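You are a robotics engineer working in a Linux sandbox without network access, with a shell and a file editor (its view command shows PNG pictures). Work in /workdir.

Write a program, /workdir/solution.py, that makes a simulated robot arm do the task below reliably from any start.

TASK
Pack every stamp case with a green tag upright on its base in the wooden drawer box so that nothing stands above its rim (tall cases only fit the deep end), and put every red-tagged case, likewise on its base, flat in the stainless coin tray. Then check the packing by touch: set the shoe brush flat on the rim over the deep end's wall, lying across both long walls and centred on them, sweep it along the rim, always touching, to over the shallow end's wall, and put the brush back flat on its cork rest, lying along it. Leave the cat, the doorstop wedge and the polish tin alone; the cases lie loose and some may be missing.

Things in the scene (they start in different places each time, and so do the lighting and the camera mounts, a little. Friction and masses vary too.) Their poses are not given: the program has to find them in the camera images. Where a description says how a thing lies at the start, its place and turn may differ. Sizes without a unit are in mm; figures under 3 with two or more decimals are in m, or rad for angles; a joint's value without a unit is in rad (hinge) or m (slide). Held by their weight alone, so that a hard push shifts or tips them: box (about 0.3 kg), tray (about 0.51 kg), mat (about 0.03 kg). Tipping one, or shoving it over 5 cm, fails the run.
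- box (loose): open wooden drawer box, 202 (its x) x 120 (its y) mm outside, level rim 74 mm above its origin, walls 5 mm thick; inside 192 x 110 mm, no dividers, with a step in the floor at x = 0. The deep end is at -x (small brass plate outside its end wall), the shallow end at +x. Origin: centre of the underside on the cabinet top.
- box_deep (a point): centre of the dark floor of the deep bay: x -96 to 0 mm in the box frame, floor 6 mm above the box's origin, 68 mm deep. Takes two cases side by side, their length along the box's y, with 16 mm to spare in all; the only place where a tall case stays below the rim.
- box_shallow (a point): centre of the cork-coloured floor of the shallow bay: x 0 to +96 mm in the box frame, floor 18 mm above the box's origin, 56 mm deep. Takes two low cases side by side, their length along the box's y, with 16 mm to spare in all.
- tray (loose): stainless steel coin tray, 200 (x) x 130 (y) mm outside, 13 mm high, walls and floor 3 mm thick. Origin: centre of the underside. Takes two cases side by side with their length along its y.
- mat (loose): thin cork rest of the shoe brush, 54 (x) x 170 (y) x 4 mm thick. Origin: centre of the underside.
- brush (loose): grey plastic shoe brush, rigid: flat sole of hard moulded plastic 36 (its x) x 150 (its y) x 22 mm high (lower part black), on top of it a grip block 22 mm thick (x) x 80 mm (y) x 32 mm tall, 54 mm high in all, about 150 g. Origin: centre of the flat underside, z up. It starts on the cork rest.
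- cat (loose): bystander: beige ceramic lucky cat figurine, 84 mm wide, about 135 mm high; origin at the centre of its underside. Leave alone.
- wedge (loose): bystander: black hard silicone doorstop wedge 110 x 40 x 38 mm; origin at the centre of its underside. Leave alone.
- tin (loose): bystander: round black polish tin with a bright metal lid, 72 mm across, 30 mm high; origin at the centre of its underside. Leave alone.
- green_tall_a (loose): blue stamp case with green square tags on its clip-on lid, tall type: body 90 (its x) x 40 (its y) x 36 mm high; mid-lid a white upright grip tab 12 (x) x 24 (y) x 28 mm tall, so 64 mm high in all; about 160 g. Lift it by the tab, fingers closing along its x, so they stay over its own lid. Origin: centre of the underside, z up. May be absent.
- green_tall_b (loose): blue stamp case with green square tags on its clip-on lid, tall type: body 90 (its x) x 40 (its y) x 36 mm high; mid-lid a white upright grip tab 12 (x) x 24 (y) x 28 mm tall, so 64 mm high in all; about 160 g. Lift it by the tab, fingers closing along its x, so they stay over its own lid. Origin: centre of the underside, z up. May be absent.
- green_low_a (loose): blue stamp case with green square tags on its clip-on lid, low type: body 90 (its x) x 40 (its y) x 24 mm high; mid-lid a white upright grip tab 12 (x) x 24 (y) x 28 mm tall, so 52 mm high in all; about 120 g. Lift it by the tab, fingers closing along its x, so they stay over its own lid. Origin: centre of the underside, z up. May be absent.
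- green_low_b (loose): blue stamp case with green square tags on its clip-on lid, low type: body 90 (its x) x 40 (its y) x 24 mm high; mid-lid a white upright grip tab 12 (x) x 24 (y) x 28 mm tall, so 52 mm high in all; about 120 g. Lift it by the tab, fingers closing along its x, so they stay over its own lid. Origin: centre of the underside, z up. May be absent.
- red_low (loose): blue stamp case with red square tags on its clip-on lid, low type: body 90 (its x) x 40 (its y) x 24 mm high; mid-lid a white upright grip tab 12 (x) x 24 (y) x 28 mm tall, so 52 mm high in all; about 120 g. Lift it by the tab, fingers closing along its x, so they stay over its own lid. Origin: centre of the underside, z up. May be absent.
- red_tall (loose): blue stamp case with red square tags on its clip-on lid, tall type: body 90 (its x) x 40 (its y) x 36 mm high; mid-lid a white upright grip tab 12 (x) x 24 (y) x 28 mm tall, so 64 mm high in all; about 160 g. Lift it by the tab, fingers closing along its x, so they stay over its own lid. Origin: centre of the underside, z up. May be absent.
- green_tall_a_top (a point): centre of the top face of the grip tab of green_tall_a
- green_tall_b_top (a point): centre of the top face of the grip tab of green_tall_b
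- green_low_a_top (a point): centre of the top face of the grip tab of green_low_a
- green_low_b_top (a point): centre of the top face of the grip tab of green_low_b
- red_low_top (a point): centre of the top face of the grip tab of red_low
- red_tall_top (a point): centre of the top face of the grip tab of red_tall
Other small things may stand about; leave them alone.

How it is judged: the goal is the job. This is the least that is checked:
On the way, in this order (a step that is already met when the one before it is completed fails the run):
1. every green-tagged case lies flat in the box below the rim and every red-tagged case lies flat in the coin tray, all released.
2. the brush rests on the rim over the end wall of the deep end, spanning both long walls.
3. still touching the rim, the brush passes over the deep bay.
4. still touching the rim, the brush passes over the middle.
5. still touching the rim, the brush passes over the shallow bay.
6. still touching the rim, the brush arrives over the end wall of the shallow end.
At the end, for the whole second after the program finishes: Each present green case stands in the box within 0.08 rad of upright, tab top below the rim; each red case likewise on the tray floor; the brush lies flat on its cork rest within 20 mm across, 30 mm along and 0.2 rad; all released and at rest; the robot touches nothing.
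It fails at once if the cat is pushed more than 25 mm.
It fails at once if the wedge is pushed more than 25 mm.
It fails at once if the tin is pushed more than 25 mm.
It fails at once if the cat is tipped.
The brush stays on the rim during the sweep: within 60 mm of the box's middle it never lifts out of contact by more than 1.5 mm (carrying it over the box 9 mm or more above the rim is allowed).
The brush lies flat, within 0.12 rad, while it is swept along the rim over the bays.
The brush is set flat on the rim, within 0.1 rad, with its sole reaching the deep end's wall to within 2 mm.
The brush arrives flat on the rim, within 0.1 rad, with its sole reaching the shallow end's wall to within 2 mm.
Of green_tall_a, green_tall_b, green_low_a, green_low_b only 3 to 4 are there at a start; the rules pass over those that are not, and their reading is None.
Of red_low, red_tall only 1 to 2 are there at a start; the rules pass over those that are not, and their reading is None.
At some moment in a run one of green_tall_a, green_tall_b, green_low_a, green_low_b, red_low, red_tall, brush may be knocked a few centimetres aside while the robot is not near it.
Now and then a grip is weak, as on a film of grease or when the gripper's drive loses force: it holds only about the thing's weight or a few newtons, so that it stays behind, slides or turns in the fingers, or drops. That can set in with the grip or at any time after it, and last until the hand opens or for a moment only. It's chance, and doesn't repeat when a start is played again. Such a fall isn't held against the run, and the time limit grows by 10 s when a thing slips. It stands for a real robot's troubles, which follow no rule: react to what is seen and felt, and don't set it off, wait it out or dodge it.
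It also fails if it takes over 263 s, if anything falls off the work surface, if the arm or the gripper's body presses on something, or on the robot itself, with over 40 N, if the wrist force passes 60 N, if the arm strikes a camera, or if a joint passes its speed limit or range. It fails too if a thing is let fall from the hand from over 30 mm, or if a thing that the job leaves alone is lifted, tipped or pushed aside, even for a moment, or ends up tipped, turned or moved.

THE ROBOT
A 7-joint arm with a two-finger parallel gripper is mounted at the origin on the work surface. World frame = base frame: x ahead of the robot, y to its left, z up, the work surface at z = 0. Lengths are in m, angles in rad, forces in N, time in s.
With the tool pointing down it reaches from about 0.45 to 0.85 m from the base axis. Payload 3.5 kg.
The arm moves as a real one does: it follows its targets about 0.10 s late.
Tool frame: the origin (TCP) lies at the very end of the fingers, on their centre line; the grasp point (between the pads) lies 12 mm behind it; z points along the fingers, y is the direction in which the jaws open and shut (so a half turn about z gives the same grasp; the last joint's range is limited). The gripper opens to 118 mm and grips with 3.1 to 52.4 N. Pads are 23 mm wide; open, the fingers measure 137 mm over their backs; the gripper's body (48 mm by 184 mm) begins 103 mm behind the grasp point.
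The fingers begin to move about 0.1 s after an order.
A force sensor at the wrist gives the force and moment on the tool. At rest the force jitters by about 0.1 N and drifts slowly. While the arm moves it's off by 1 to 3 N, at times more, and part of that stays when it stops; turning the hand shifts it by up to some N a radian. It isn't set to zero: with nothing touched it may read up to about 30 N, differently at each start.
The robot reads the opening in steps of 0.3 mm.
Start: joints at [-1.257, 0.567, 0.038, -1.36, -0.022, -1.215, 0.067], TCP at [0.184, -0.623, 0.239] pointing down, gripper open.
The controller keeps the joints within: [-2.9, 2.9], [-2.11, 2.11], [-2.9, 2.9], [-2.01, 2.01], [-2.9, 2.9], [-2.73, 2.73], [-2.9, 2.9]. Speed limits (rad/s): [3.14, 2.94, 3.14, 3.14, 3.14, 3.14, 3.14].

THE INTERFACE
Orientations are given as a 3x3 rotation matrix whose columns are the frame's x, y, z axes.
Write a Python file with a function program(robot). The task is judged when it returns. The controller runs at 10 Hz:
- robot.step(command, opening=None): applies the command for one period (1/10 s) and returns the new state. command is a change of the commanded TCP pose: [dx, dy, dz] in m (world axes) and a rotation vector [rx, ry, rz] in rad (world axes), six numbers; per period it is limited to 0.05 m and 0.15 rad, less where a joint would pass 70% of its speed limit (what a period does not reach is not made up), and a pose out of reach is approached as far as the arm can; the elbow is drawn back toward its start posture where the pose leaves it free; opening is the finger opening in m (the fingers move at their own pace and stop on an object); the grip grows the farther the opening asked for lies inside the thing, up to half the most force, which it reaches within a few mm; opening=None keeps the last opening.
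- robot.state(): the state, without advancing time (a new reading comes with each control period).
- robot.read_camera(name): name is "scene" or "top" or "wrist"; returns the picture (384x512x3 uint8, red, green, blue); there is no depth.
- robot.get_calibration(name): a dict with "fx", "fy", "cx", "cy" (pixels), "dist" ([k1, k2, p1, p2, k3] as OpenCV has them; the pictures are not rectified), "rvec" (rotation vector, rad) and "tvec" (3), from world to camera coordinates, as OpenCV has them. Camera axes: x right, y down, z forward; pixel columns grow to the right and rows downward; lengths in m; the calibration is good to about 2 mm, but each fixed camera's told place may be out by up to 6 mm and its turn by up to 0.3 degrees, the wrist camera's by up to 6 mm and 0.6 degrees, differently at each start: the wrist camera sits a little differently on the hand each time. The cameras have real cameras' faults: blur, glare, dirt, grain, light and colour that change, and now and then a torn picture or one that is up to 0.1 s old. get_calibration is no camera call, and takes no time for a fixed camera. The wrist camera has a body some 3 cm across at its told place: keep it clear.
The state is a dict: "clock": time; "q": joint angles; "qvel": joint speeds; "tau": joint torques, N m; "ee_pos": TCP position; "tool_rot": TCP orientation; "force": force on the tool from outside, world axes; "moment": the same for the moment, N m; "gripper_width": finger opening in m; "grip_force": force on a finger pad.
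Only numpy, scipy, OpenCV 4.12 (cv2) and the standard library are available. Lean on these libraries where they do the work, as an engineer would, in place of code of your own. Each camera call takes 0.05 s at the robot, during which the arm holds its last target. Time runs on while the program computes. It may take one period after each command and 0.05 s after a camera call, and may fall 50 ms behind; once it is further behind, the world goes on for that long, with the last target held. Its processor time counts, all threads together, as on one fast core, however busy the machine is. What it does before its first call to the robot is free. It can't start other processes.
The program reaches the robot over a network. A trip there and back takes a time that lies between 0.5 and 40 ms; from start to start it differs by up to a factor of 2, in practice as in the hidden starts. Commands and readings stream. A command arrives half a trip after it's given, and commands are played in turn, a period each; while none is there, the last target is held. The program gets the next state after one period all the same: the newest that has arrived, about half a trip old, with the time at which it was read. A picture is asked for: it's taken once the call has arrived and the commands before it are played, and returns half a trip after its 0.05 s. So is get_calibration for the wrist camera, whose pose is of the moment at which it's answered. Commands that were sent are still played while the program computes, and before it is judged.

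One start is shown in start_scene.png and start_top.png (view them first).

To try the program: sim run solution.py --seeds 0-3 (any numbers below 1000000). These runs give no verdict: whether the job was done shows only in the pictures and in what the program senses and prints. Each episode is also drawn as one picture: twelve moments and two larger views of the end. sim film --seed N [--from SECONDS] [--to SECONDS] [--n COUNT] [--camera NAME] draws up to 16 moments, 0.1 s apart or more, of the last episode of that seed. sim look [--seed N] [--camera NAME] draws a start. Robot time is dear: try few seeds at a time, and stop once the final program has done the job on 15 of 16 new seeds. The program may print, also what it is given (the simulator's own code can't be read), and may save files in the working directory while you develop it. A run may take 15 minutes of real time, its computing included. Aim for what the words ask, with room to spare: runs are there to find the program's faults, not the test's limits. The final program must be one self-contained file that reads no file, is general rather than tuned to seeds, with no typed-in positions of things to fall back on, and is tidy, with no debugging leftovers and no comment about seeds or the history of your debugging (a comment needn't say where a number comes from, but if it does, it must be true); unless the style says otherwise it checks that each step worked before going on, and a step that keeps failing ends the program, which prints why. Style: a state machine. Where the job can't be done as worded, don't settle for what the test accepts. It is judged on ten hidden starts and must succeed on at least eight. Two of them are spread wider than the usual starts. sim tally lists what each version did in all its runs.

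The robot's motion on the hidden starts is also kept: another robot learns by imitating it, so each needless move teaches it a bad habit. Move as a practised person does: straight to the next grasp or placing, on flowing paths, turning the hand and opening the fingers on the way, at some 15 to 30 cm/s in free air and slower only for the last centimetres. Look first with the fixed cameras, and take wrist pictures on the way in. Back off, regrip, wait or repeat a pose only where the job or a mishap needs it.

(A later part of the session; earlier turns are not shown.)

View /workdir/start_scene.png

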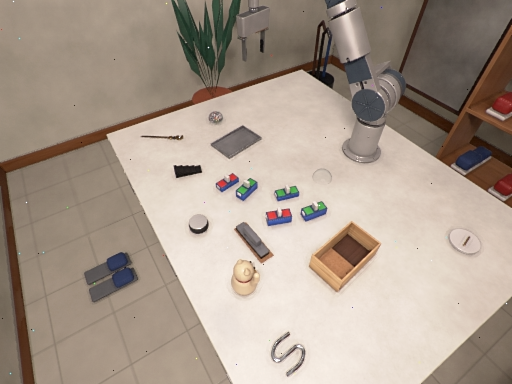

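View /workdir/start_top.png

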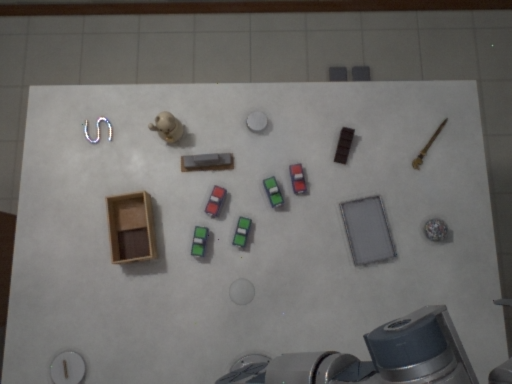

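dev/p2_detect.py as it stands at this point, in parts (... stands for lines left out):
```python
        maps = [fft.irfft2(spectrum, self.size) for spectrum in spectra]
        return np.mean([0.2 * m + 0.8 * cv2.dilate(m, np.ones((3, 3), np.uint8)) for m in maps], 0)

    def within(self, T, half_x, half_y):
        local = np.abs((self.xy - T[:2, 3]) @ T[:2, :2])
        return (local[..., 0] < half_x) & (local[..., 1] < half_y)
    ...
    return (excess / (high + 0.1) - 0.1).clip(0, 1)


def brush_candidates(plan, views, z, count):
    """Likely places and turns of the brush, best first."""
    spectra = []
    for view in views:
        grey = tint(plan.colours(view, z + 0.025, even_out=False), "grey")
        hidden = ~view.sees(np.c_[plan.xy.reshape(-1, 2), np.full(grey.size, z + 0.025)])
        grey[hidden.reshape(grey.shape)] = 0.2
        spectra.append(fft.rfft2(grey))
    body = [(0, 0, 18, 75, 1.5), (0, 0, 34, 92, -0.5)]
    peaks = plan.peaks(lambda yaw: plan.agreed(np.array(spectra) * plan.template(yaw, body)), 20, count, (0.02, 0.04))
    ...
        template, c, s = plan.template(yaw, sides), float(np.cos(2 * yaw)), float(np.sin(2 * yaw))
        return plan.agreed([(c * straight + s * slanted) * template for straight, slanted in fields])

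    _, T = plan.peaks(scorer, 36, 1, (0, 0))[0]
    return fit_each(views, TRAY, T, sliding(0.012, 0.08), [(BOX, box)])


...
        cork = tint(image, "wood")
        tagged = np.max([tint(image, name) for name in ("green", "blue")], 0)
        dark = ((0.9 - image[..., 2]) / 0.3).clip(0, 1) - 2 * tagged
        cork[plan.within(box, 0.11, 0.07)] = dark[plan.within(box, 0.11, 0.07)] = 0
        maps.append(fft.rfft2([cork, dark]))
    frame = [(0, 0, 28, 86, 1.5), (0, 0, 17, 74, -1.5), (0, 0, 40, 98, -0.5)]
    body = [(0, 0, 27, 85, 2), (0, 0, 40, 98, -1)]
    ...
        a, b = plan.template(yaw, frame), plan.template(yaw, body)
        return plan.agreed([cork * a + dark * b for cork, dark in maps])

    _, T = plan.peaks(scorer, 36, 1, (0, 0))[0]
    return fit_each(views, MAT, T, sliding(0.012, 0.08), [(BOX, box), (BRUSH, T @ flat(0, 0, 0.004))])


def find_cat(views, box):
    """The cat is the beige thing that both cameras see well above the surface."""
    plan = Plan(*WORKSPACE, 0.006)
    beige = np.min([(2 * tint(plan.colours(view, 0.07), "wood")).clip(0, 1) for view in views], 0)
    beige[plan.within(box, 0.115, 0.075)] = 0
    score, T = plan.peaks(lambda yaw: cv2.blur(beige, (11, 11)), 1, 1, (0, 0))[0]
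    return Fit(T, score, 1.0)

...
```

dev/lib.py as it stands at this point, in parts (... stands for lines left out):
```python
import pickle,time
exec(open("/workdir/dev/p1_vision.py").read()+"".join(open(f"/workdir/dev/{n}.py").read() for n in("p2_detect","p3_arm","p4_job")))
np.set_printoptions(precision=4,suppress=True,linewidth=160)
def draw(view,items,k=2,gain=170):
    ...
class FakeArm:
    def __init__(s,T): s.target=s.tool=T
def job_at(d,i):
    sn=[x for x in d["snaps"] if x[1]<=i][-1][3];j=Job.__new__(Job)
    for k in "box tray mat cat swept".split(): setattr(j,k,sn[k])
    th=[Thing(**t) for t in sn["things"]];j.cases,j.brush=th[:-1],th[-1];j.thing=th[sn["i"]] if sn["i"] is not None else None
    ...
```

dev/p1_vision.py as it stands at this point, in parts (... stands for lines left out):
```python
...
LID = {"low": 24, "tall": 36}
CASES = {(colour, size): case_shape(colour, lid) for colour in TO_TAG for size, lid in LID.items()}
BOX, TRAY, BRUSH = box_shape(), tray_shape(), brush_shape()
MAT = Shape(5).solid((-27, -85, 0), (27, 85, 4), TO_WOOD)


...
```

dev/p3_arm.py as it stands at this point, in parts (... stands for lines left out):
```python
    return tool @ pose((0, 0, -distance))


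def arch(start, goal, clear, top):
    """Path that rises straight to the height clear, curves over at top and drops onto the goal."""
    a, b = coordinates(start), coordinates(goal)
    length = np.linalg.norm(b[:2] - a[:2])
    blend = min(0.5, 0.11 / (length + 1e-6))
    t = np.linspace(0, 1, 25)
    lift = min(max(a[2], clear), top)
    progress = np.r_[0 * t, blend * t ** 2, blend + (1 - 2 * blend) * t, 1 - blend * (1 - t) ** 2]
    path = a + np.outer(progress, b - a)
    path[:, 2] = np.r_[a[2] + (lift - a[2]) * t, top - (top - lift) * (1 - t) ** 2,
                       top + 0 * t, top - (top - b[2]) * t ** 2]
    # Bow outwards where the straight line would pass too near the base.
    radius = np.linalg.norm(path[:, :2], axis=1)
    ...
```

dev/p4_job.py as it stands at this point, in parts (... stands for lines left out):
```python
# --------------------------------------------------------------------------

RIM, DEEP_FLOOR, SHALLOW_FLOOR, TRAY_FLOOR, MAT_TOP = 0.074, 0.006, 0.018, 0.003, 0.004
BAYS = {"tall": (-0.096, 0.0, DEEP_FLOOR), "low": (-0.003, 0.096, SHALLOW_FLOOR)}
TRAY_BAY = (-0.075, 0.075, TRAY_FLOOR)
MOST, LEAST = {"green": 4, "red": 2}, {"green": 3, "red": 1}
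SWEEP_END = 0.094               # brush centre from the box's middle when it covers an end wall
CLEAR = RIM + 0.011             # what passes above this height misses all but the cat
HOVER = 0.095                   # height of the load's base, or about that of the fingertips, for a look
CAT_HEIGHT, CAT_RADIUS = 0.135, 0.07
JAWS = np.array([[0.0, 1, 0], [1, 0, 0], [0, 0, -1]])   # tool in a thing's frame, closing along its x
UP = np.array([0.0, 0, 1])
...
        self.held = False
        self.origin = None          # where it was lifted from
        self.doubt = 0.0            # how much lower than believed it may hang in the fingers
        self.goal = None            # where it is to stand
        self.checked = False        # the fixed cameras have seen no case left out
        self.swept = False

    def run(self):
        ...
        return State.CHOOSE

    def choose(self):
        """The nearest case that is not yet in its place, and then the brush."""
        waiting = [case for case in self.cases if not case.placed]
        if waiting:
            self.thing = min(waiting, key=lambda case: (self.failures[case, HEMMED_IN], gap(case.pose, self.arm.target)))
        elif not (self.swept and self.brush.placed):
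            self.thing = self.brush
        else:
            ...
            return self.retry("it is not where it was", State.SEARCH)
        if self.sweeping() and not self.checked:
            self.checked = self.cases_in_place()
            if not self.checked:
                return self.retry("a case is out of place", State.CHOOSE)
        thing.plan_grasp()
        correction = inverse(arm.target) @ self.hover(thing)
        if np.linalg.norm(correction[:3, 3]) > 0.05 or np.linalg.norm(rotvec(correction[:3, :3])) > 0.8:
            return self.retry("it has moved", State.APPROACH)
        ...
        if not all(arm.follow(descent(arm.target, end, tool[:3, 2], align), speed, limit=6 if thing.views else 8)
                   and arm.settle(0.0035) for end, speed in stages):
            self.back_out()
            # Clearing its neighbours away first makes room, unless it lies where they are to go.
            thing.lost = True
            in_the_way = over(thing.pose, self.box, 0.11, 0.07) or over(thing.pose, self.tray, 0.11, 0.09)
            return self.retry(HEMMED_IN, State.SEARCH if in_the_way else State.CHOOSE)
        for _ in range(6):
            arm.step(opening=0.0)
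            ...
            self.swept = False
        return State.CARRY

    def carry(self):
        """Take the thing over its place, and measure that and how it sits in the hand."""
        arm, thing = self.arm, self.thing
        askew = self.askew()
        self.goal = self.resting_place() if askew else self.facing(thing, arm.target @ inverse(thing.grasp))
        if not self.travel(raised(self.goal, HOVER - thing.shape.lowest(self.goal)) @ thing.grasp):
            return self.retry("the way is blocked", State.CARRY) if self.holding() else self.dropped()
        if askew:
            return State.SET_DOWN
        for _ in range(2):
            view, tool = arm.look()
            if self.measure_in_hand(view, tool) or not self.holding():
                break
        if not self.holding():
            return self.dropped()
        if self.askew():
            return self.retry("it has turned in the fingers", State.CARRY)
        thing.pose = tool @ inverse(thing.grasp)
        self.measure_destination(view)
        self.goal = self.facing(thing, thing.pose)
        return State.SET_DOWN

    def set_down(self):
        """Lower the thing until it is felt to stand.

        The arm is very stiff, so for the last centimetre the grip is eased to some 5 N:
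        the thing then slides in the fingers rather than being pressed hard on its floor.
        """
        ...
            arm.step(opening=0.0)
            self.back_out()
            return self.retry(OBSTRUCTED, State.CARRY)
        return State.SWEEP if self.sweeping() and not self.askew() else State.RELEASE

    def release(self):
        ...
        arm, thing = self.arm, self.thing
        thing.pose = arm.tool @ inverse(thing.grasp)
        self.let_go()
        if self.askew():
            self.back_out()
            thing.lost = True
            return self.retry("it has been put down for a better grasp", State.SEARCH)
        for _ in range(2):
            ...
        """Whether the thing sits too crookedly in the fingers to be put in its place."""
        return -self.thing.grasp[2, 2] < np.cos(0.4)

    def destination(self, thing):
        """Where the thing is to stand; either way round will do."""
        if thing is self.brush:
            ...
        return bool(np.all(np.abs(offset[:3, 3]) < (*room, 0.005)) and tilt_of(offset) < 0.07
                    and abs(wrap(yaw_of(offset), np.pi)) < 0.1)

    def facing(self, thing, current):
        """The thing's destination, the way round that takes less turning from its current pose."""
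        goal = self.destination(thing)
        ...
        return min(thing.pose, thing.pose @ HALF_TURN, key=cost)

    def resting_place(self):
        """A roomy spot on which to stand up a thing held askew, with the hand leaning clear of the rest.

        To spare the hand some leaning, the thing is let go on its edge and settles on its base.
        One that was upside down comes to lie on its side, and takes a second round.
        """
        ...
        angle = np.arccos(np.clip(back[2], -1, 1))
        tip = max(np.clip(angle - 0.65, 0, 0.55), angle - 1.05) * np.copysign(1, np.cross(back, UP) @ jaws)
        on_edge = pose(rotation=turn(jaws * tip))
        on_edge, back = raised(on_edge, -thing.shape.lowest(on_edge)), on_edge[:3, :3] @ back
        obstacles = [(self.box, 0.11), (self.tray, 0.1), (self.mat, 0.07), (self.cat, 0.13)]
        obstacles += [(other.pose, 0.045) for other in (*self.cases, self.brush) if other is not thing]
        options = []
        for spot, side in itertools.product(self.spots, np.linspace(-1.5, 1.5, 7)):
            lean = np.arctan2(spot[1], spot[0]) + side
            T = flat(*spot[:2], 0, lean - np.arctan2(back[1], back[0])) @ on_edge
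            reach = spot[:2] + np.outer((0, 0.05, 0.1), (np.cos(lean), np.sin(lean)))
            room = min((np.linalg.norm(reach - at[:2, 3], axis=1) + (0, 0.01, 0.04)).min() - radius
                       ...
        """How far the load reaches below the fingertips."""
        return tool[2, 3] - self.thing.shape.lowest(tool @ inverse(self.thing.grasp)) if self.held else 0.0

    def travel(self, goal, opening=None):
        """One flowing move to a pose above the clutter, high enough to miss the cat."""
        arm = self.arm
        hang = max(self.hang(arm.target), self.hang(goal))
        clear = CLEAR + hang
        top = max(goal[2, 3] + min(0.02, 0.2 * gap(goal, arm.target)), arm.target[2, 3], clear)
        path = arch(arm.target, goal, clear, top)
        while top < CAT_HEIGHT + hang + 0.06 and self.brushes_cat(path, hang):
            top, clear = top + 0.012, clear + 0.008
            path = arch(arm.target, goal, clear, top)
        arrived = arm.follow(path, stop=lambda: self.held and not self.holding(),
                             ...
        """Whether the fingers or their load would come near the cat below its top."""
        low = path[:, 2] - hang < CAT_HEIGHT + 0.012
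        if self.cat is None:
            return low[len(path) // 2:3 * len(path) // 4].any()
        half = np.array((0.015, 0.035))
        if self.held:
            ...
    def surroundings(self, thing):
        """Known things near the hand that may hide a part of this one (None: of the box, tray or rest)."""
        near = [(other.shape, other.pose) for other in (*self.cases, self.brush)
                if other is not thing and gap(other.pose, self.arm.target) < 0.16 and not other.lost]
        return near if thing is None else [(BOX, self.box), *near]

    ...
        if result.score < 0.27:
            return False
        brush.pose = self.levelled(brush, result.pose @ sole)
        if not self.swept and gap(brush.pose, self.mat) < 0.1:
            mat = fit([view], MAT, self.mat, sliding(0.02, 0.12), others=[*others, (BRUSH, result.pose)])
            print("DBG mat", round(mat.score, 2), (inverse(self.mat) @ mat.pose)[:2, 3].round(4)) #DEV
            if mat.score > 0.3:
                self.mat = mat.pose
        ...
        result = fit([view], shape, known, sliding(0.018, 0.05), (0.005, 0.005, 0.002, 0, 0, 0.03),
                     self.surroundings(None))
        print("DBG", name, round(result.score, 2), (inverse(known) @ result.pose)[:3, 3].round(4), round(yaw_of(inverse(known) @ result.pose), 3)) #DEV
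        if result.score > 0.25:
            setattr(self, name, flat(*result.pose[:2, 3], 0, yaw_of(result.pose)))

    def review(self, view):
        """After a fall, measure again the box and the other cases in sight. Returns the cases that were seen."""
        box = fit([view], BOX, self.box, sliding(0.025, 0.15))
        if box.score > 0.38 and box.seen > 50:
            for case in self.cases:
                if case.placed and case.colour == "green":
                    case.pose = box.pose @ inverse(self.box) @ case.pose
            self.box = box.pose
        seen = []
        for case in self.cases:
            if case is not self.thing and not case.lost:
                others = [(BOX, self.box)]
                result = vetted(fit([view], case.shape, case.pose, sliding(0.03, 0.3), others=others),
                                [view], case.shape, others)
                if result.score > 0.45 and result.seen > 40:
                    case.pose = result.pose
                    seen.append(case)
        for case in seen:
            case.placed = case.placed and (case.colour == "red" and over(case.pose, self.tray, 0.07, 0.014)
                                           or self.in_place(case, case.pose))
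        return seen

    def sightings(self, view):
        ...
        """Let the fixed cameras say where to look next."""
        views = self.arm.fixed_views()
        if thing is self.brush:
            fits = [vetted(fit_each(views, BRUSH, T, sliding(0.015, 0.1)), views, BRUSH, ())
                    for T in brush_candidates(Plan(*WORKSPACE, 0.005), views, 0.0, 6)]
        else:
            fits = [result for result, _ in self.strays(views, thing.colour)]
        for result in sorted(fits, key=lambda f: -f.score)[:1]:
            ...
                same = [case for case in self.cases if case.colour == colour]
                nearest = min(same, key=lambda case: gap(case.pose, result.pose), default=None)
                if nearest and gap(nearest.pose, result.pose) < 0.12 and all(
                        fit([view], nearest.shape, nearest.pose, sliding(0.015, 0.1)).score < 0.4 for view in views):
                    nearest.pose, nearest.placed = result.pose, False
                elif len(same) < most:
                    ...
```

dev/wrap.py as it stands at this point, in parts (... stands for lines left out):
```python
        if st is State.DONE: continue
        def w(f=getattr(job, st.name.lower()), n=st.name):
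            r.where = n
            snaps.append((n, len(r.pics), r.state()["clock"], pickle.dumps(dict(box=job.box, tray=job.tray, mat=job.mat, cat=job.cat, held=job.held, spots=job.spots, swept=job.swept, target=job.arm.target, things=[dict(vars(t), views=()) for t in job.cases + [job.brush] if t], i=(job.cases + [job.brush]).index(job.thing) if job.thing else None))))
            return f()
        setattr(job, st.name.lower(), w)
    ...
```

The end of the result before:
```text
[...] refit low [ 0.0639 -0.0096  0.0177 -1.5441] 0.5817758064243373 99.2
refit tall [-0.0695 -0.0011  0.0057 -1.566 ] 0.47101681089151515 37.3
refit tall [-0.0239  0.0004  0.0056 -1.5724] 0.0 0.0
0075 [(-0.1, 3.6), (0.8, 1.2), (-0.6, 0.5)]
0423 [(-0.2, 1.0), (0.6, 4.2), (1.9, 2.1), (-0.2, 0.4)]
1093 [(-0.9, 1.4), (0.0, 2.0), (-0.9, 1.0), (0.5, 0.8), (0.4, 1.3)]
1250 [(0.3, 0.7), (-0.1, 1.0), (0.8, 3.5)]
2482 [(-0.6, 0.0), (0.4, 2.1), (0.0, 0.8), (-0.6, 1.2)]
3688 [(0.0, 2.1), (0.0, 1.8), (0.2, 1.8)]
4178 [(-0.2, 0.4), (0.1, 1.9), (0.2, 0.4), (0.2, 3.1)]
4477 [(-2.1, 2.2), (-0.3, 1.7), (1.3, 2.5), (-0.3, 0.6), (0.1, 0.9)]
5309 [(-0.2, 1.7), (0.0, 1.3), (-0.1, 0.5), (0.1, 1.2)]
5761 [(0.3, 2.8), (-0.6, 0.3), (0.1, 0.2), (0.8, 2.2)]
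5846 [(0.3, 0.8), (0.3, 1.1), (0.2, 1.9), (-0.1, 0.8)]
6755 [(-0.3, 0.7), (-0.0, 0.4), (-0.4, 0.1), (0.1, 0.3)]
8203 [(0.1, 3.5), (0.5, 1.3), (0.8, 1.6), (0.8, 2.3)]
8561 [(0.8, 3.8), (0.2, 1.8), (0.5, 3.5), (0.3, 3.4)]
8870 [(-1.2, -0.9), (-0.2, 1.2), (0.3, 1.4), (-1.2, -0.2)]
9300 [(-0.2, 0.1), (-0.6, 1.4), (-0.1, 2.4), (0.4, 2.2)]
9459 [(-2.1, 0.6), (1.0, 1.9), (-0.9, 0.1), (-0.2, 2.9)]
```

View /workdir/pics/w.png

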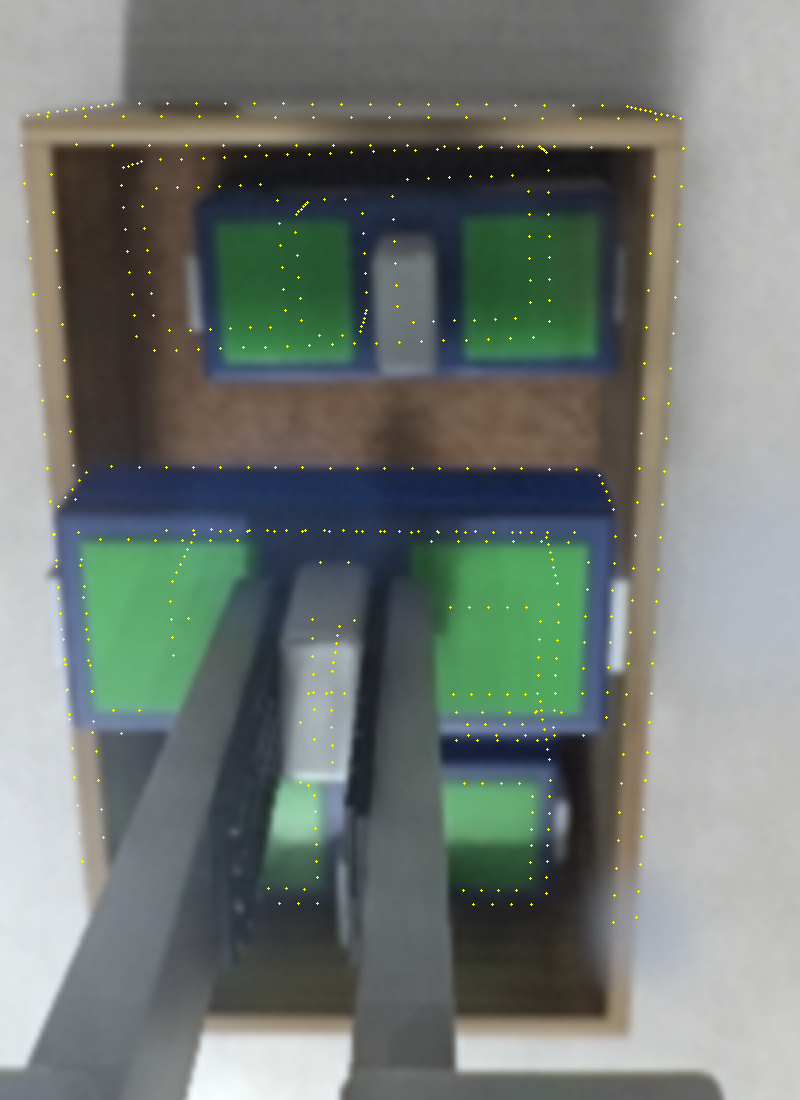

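```bash
cd /workdir/dev; python3 - <<'E'
s=open("p2_detect.py").read()
s=s.replace('''    def within(self''','''    def behind(self, view, z, others):
        """Where the height z is out of the camera's sight."""
        points = np.c_[self.xy.reshape(-1, 2), np.full(self.xy.size // 2, z)]
        return ~view.sees(points, others).reshape(self.size)

    def within(self''')
s=s.replace('''def brush_candidates(plan, views, z, count):''','''def brush_candidates(plan, views, z, count, even_out=False):''')
s=s.replace('''even_out=False), "grey")
        hidden = ~view.sees(np.c_[plan.xy.reshape(-1, 2), np.full(grey.size, z + 0.025)])
        grey[hidden.reshape(grey.shape)] = 0.2
''','''even_out), "grey")
        grey[plan.behind(view, z + 0.025, ())] = 0.2
''')
s=s.replace('''        cork[plan.within(box, 0.11, 0.07)] = dark[plan.within(box, 0.11, 0.07)] = 0
''','''        boxed = plan.behind(view, 0.008, [(BOX_BULK, box)])
        cork[boxed] = dark[boxed] = 0
''')
a=s.index("    _, T = plan.peaks(scorer, 36, 1, (0, 0))[0]\n    return fit_each(views, MAT");b=s.index("def find_cat(")
s=s[:a]+'''    def merit(candidate):
        likeness, T = candidate
        mat = fit_each(views, MAT, T, sliding(0.012, 0.08), [(BOX, box), (BRUSH, raised(T, 0.004))])
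        brush = max(vetted(fit([view], BRUSH, raised(mat.pose, 0.004), sliding(0.012, 0.1)), [view], BRUSH, ()).score
                    for view in views)
        print("DBG matc", round(likeness, 2), round(mat.score, 2), round(brush, 2), T[:2, 3].round(2)) #DEV
        return likeness + mat.score + brush, mat

    return max(map(merit, plan.peaks(scorer, 36, 3, (0.06, 0.1))), key=lambda rated: rated[0])[1]


'''+s[b:]
s=s.replace('''    beige = np.min([(2 * tint(plan.colours(view, 0.07), "wood")).clip(0, 1) for view in views], 0)
    beige[plan.within(box, 0.115, 0.075)] = 0
''','''    beige = [(2 * tint(plan.colours(view, 0.07), "wood")).clip(0, 1) * ~plan.behind(view, 0.07, [(BOX_BULK, box)])
             for view in views]
    beige = 0.5 * np.min(beige, 0) + 0.5 * np.mean(beige, 0)
''')
open("p2_detect.py","w").write(s)
s=open("p1_vision.py").read()
s=s.replace("MAT = Shape(5)","BOX_BULK = Shape(5).block((-110, -69, 0), (110, 69, 78))     # the box with a margin, for masking it out\nMAT = Shape(5)")
open("p1_vision.py","w").write(s)

s=open("p3_arm.py").read()
s=s.replace('''def arch(start, goal, clear, top):
    """Path that rises straight to the height clear, curves over at top and drops onto the goal."""''','''def arch(start, goal, clear, top, run_in):
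    """Path that rises straight to the height clear, curves over at top and ends run_in straight down."""''')
s=s.replace("1 - blend * (1 - t) ** 2]","1 - blend * (1 - t) ** 2, 1]").replace("top - (top - b[2]) * t ** 2]","top - (top - b[2] - run_in) * t ** 2, b[2]]")
open("p3_arm.py","w").write(s)

s=open("p4_job.py").read()
s=s.replace("TRAY_BAY = (-0.075, 0.075, TRAY_FLOOR)","TRAY_BAY = (-0.097, 0.097, TRAY_FLOOR)").replace('"low": (-0.003, 0.096','"low": (-0.002, 0.096')
s=s.replace("HOVER = 0.095 ","HOVER = 0.093 ")
s=s.replace("CAT_HEIGHT, CAT","RUN_IN = 0.018                  # straight stretch that takes up the joints' stiction before a tight fit\nCAT_HEIGHT, CAT",1)
s=s.replace("def travel(self, goal, opening=None):","def travel(self, goal, opening=None, run_in=0.0):")
s=s.replace("goal[2, 3] + min(0.02, 0.2 * gap(goal, arm.target))","goal[2, 3] + run_in + min(0.02 - run_in / 3, 0.2 * gap(goal, arm.target))").replace("arch(arm.target, goal, clear, top)","arch(arm.target, goal, clear, top, run_in)")
s=s.replace("return low[len(path) // 2:3 * len(path) // 4].any()","return low[len(path) // 2:3 * len(path) // 4].any()")
# carry
a=s.index("    def carry(");b=s.index("    def set_down(")
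s=s[:a]+'''    def carry(self):
        """Take the thing over its place, and measure that and how it sits in the hand."""
        arm, thing = self.arm, self.thing
        self.parking = self.askew() or self.crowded(thing)
        self.goal = self.resting_place() if self.parking else self.facing(thing, arm.target @ inverse(thing.grasp))
        hover = raised(self.goal, HOVER - thing.shape.lowest(self.goal)) @ thing.grasp
        if not self.travel(hover, run_in=RUN_IN if thing.colour == "green" and not self.parking else 0.0):
            return self.retry("the way is blocked", State.CARRY) if self.holding() else self.dropped()
        if self.parking:
            return State.SET_DOWN
        for _ in range(2):
            view, tool = arm.look()
            if self.measure_in_hand(view, tool) or not self.holding():
                break
        if not self.holding():
            return self.dropped()
        if self.askew():
            return self.retry("it has turned in the fingers", State.CARRY)
        thing.pose = tool @ inverse(thing.grasp)
        self.measure_destination(view)
        self.goal = self.facing(thing, thing.pose)
        if self.crowded(thing) or gap(self.goal, thing.pose) > 0.04:
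            return self.retry("a case has been knocked out of its place", State.CARRY)
        return State.SET_DOWN

'''+s[b:]
s=s.replace("if self.sweeping() and not self.askew() else","if self.sweeping() and not self.parking else")
s=s.replace('''        if self.askew():
            self.back_out()
            thing.lost = True
            return self.retry("it has been put down for a better grasp", State.SEARCH)''','''        if self.parking:
            self.back_out()
            thing.lost = self.askew()
            return self.retry("it has been put down for the moment", State.CHOOSE)''')
s=s.replace("        self.goal = None            # where it is to stand\n","        self.goal = None            # where it is to stand\n        self.parking = False        # that is a free spot, not its destination\n")
s=s.replace('''            self.thing = min(waiting, key=lambda case: (self.failures[case, HEMMED_IN], gap(case.pose, self.arm.target)))
''','''            self.thing = min(waiting, key=lambda case: (not self.in_the_way(case), self.failures[case, HEMMED_IN],
                                                        gap(case.pose, self.arm.target)))
''')
s=s.replace('''            # Clearing its neighbours away first makes room, unless it lies where they are to go.
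            thing.lost = True
            in_the_way = over(thing.pose, self.box, 0.11, 0.07) or over(thing.pose, self.tray, 0.11, 0.09)
            return self.retry(HEMMED_IN, State.SEARCH if in_the_way else State.CHOOSE)''','''            thing.lost = True
            return self.retry(HEMMED_IN, State.CHOOSE)''')
s=s.replace('"""The nearest case that is not yet in its place, and then the brush."""','"""The nearest case not yet in its place, but those in the way first and those hemmed in last."""')
a=s.index("    def destination(");b=s.index("    def facing(")
s=s[:a]+'''    def holder(self, case):
        """The box or the tray, and the case's bay in it: both ends along x, and the floor."""
        return (self.box, BAYS[case.size]) if case.colour == "green" else (self.tray, TRAY_BAY)

    def in_the_way(self, case):
        return not case.placed and (over(case.pose, self.box, 0.105, 0.065) or over(case.pose, self.tray, 0.105, 0.075))

    def free_stretch(self, case):
        """The widest stretch of the case's bay that is free, and the cases that stand in the bay."""
        holder, (low, high, _) = self.holder(case)
        spans = {}
        for other in self.cases:
            if other is not case and other.placed and other.colour == case.colour:
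                x = apply(inverse(holder) @ other.pose, other.shape.corners)[:, 0]
                if x.max() > low and x.min() < high:
                    spans[other] = x.min(), x.max()
        ends = [low, *itertools.chain(*sorted(spans.values())), high]
        stretch = max(zip(ends[::2], ends[1::2]), key=lambda pair: pair[1] - pair[0])
        return stretch, [other for other in spans if low < np.mean(spans[other]) < high]

    def crowded(self, thing):
        """Whether a case has to be moved before this one can go in; such a case counts as not placed."""
        if thing is self.brush:
            return False
        (low, high), neighbours = self.free_stretch(thing)
        if high - low < 0.047 and len(neighbours) == 1:
            neighbours[0].placed = False
        elif high - low < 0.043:
            raise GiveUp(f"there is no room for the {thing}")
        holder, _ = self.holder(thing)
        return not self.in_the_way(thing) and any(
            self.in_the_way(case) and gap(case.pose, holder) < 0.13 for case in self.cases if case is not thing)

    def destination(self, thing):
        """Where the thing is to stand; either way round will do."""
        if thing is self.brush:
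            return self.box @ flat(-SWEEP_END, 0, RIM) if self.sweeping() else raised(self.mat, MAT_TOP)
        holder, (_, _, floor) = self.holder(thing)
        (low, high), neighbours = self.free_stretch(thing)
        x = (low + high) / 2
        if not neighbours:
            # The first of two goes to the far side, where the wrist camera sees it past the second.
            x += np.copysign((high - low - 0.08) / 6 + 0.02, holder[:2, 0] @ holder[:2, 3])
        return holder @ flat(x, 0, floor, np.pi / 2)

    def in_place(self, thing, T):
        """Whether the thing, at the pose T, stands flat on the floor of its bay or on its rest."""
        if thing is self.brush:
            offset = inverse(raised(self.mat, MAT_TOP)) @ T
            return bool(np.all(np.abs(offset[:3, 3]) < (0.009, 0.012, 0.005)) and tilt_of(T) < 0.07
                        and abs(wrap(yaw_of(offset), np.pi)) < 0.1)
        holder, (low, high, floor) = self.holder(thing)
        x, y, _ = apply(inverse(holder) @ T, thing.shape.corners).T
        slack, side = (0.005, 0.055) if thing.colour == "green" else (0.0, 0.062)
        return bool(x.min() > low - slack and x.max() < high + slack and np.abs(y).max() < side + slack
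                    and abs(T[2, 3] - floor) < 0.005 and tilt_of(T) < 0.07)

'''+s[b:]
s=s.replace("            T = flat(*spot[:2], 0, lean - np.arctan2(back[1], back[0])) @ on_edge","            T = flat(*spot[:2], 0, lean - np.arctan2(heading[1], heading[0])) @ on_edge")
s=s.replace("        on_edge, back = raised(on_edge, -thing.shape.lowest(on_edge)), on_edge[:3, :3] @ back\n","        on_edge = raised(on_edge, -thing.shape.lowest(on_edge))\n        heading = on_edge[:3, :3] @ (back if self.askew() else thing.grasp[:3, 0])\n")
s=s.replace("A roomy spot on which to stand up a thing held askew, with the hand leaning clear of the rest.","A roomy spot on which to put the thing down, with the hand leaning clear of the rest.").replace("To spare the hand some leaning, the thing is let go on its edge and settles on its base.","To spare the hand some leaning, a thing held askew is let go on its edge and settles on its base.")
s=s.replace('''        if result.score > 0.25:
            setattr(self, name, flat(*result.pose[:2, 3], 0, yaw_of(result.pose)))
''','''        if result.score > 0.25:
            setattr(self, name, flat(*result.pose[:2, 3], 0, yaw_of(result.pose)))
        for case in self.cases:
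            if case.placed and gap(case.pose, known) < 0.11 and name != "mat":
                self.measure_placed(case, view)

    def measure_placed(self, case, view):
        """A case may be knocked after it has been placed. One that is mostly hidden is taken on trust."""
        others = self.surroundings(case)
        result = fit([view], case.shape, case.pose, sliding(0.02, 0.15), others=others)
        print("DBG placed", round(result.score, 2), round(result.seen), round(gap(result.pose, case.pose), 4)) #DEV
        if result.score > 0.4 and result.seen > 30:
            case.pose, case.placed = result.pose, self.in_place(case, result.pose)
        elif result.score < 0.28 and result.seen > 65:
            case.placed, case.lost = False, True
''')
s=s.replace('''            case.placed = case.placed and (case.colour == "red" and over(case.pose, self.tray, 0.07, 0.014)
                                           or self.in_place(case, case.pose))
''','''            case.placed = case.placed and self.in_place(case, case.pose)
''')
s=s.replace("gap(other.pose, self.arm.target) < 0.16 and","gap(other.pose, self.arm.target) < 0.2 and")
s=s.replace('''        if not self.swept and gap(brush.pose, self.mat) < 0.1:
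            mat = fit([view], MAT, self.mat, sliding(0.02, 0.12), others=[*others, (BRUSH, result.pose)])
''','''        if not self.checked:
            mat = max((fit([view], MAT, T, sliding(0.02, 0.12), others=[*others, (BRUSH, result.pose)])
                       for T in (self.mat, raised(brush.pose, -brush.pose[2, 3]))), key=lambda f: f.evidence)
''')
s=s.replace('''            fits = [vetted(fit_each(views, BRUSH, T, sliding(0.015, 0.1)), views, BRUSH, ())
                    for T in brush_candidates(Plan(*WORKSPACE, 0.005), views, 0.0, 6)]
''','''            fits = [vetted(fit([view], BRUSH, T, sliding(0.015, 0.1)), [view], BRUSH, ())
                    for T in brush_candidates(Plan(*WORKSPACE, 0.005), views, 0.0, 8, even_out=True) for view in views]
''')
s=s.replace("nearest.pose, sliding(0.015, 0.1))","nearest.pose, sliding(0.012, 0.1))")
open("p4_job.py","w").write(s)
E
sed -i 's/held=job.held/held=job.held, checked=job.checked/' wrap.py; sed -i 's/j=Job.__new__(Job)/j=Job.__new__(Job);j.checked=False/' lib.py
cat > t10.py <<'E'
from lib import *
import glob,io,contextlib
o=[]
for f in sorted(glob.glob("../data/r*.pkl"))+["../data/g0.pkl","../data/g1.pkl"]:
    if "/r" in f: d=load(f[-8:-4]);V=[View(np.median([p[1] for p in d["pics"] if p[0]==n][:3],0).astype(np.uint8),d["cal"][n]) for n in("top","scene")]
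    else: d=pickle.load(open(f,"rb"));V=[View(np.median(d[n],0).astype(np.uint8),d[n+"_cal"]) for n in("top","scene")]
    b=io.StringIO();box=find_box(V)
    with contextlib.redirect_stdout(b): mat=find_mat(V,box.pose)
    cat=find_cat(V,box.pose);print(f[-8:-4],"cat %.2f"%cat.score,b.getvalue().replace("DBG matc","|").replace("\n"," "))
    o.append(cv2.resize(draw(V[0],[(MAT,mat.pose),(Shape(3).rectangle((-45,-45),(45,45),70,ANY),cat.pose)],2)[150:470,230:730],None,fx=.8,fy=.8,interpolation=cv2.INTER_AREA))
sheet(o,4)
E
OMP_NUM_THREADS=1 python3 t10.py
python3 - <<'E'
from lib import *
import glob,io,contextlib,re
A=[]
for f in sorted(glob.glob("../data/r*.pkl")):
    d=load(f[-8:-4])
    if f[-8:-4] in("1093","4477","4178"):continue
    for i,p in enumerate(d["pics"]):
        if p[0]=="wrist" and p[3] in("CARRY","SWEEP"):
            j=job_at(d,i);j.thing.pose=j.arm.tool@inverse(j.thing.grasp);b=io.StringIO()
            with contextlib.redirect_stdout(b): j.measure_destination(wview(d,i))
            for m in re.findall(r"DBG placed (\S+) (\S+) (\S+)",b.getvalue()):A.append((f[-8:-4],p[3],*map(float,m)))
print(len(A));print([a for a in A if a[3]>30 and (a[2]<.42 or a[4]>.004)])
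print("seen>65: min score",min(a[2] for a in A if a[3]>65),"seen histogram",np.histogram([a[3] for a in A],[0,30,65,200])[0])
E
```

View /workdir/pics/w.png

```text
0075 cat 0.67 | 0.67 0.38 0.6 [ 0.64 -0.13] | 0.59 0.09 0.5 [ 0.77 -0.25] | 0.49 0.12 0.15 [0.43 0.76] 
0423 cat 0.92 | 0.95 0.4 0.63 [0.69 0.08] | 0.67 0.22 0.43 [ 0.77 -0.2 ] | 0.49 0.19 0.27 [0.69 0.18] 
1093 cat 0.71 | 1.01 0.43 0.64 [ 0.7  -0.01] | 0.62 0.13 0.42 [ 0.74 -0.22] | 0.52 0.17 0.26 [0.75 0.23] 
1250 cat 0.90 | 1.09 0.5 0.66 [0.65 0.13] | 0.6 0.21 0.41 [ 0.77 -0.29] | 0.48 0.1 0.22 [ 0.57 -0.19] 
2482 cat 0.86 | 1.16 0.44 0.64 [0.66 0.1 ] | 0.62 0.11 0.44 [ 0.73 -0.23] | 0.52 0.17 0.23 [0.79 0.17] 
3688 cat 0.87 | 1.03 0.45 0.56 [0.69 0.09] | 0.6 0.25 0.39 [ 0.8  -0.25] | 0.57 0.19 0.1 [0.43 0.77] 
4178 cat 0.93 | 1.15 0.5 0.51 [0.71 0.09] | 0.59 0.2 0.45 [ 0.77 -0.21] | 0.55 0.28 0.06 [0.43 0.78] 
4477 cat 0.84 | 0.99 0.42 0.68 [ 0.65 -0.04] | 0.59 0.17 0.42 [ 0.79 -0.31] | 0.5 0.1 0.32 [0.49 0.4 ] 
5309 cat 0.73 | 0.74 0.39 0.69 [ 0.65 -0.09] | 0.65 0.19 0.32 [0.41 0.77] | 0.54 0.1 0.47 [ 0.79 -0.28] 
5761 cat 0.43 | 0.65 0.35 0.52 [0.67 0.07] | 0.55 0.08 0.41 [ 0.77 -0.24] | 0.5 0.16 0.13 [0.43 0.75] 
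5846 cat 0.88 | 0.76 0.43 0.63 [0.57 0.01] | 0.62 0.15 0.47 [ 0.87 -0.17] | 0.46 0.1 0.3 [ 0.65 -0.32] 
6755 cat 0.92 | 1.1 0.44 0.67 [ 0.68 -0.03] | 0.57 0.18 0.38 [ 0.76 -0.18] | 0.51 0.24 0.42 [0.74 0.03] 
8203 cat 0.79 | 1.16 0.43 0.65 [0.71 0.  ] | 0.54 0.11 0.44 [ 0.79 -0.23] | 0.53 0.15 0.45 [0.45 0.77] 
8561 cat 0.78 | 0.97 0.47 0.62 [0.67 0.1 ] | 0.65 0.16 0.46 [ 0.75 -0.2 ] | 0.59 0.2 0.26 [0.43 0.77] 
8870 cat 0.88 | 1.1 0.48 0.64 [0.71 0.06] | 0.65 0.08 0.45 [ 0.78 -0.21] | 0.5 0.12 0.34 [0.72 0.26] 
9300 cat 0.87 | 1.1 0.44 0.66 [ 0.69 -0.11] | 0.67 0.12 0.33 [ 0.45 -0.23] | 0.59 0.06 0.41 [ 0.75 -0.27] 
9459 cat 0.69 | 1.0 0.41 0.62 [ 0.71 -0.01] | 0.6 0.16 0.42 [ 0.79 -0.28] | 0.43 0.16 0.15 [0.74 0.17] 
a/g0 cat 0.80 | 0.67 0.31 0.66 [0.67 0.06] | 0.61 0.18 0.43 [ 0.87 -0.13] | 0.46 0.15 0.23 [0.83 0.14] 
a/g1 cat 0.92 | 1.09 0.49 0.68 [ 0.7  -0.08] | 0.69 0.15 0.46 [ 0.75 -0.29] | 0.58 0.16 0.25 [0.77 0.23] 
178
[('0075', 'CARRY', 0.61, 99.0, 0.0151), ('0075', 'CARRY', 0.62, 89.0, 0.0155), ('0075', 'CARRY', 0.58, 99.0, 0.0165), ('0423', 'CARRY', 0.7, 92.0, 0.0192), ('0423', 'CARRY', 0.41, 53.0, 0.0013), ('1250', 'CARRY', 0.41, 32.0, 0.0015), ('5309', 'CARRY', 0.15, 99.0, 0.0155), ('5309', 'CARRY', 0.37, 51.0, 0.0016), ('5846', 'CARRY', 0.48, 79.0, 0.0173), ('5846', 'SWEEP', 0.5, 79.0, 0.015), ('6755', 'CARRY', 0.4, 50.0, 0.0015), ('8203', 'CARRY', 0.31, 33.0, 0.0196), ('8203', 'SWEEP', 0.62, 80.0, 0.0133), ('8870', 'CARRY', 0.6, 74.0, 0.0083), ('8870', 'CARRY', 0.69, 79.0, 0.0148), ('8870', 'SWEEP', 0.58, 75.0, 0.0093), ('8870', 'SWEEP', 0.53, 56.0, 0.0153), ('9300', 'CARRY', 0.34, 38.0, 0.012)]
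seen>65: min score 0.15 seen histogram [ 42  28 108]
```

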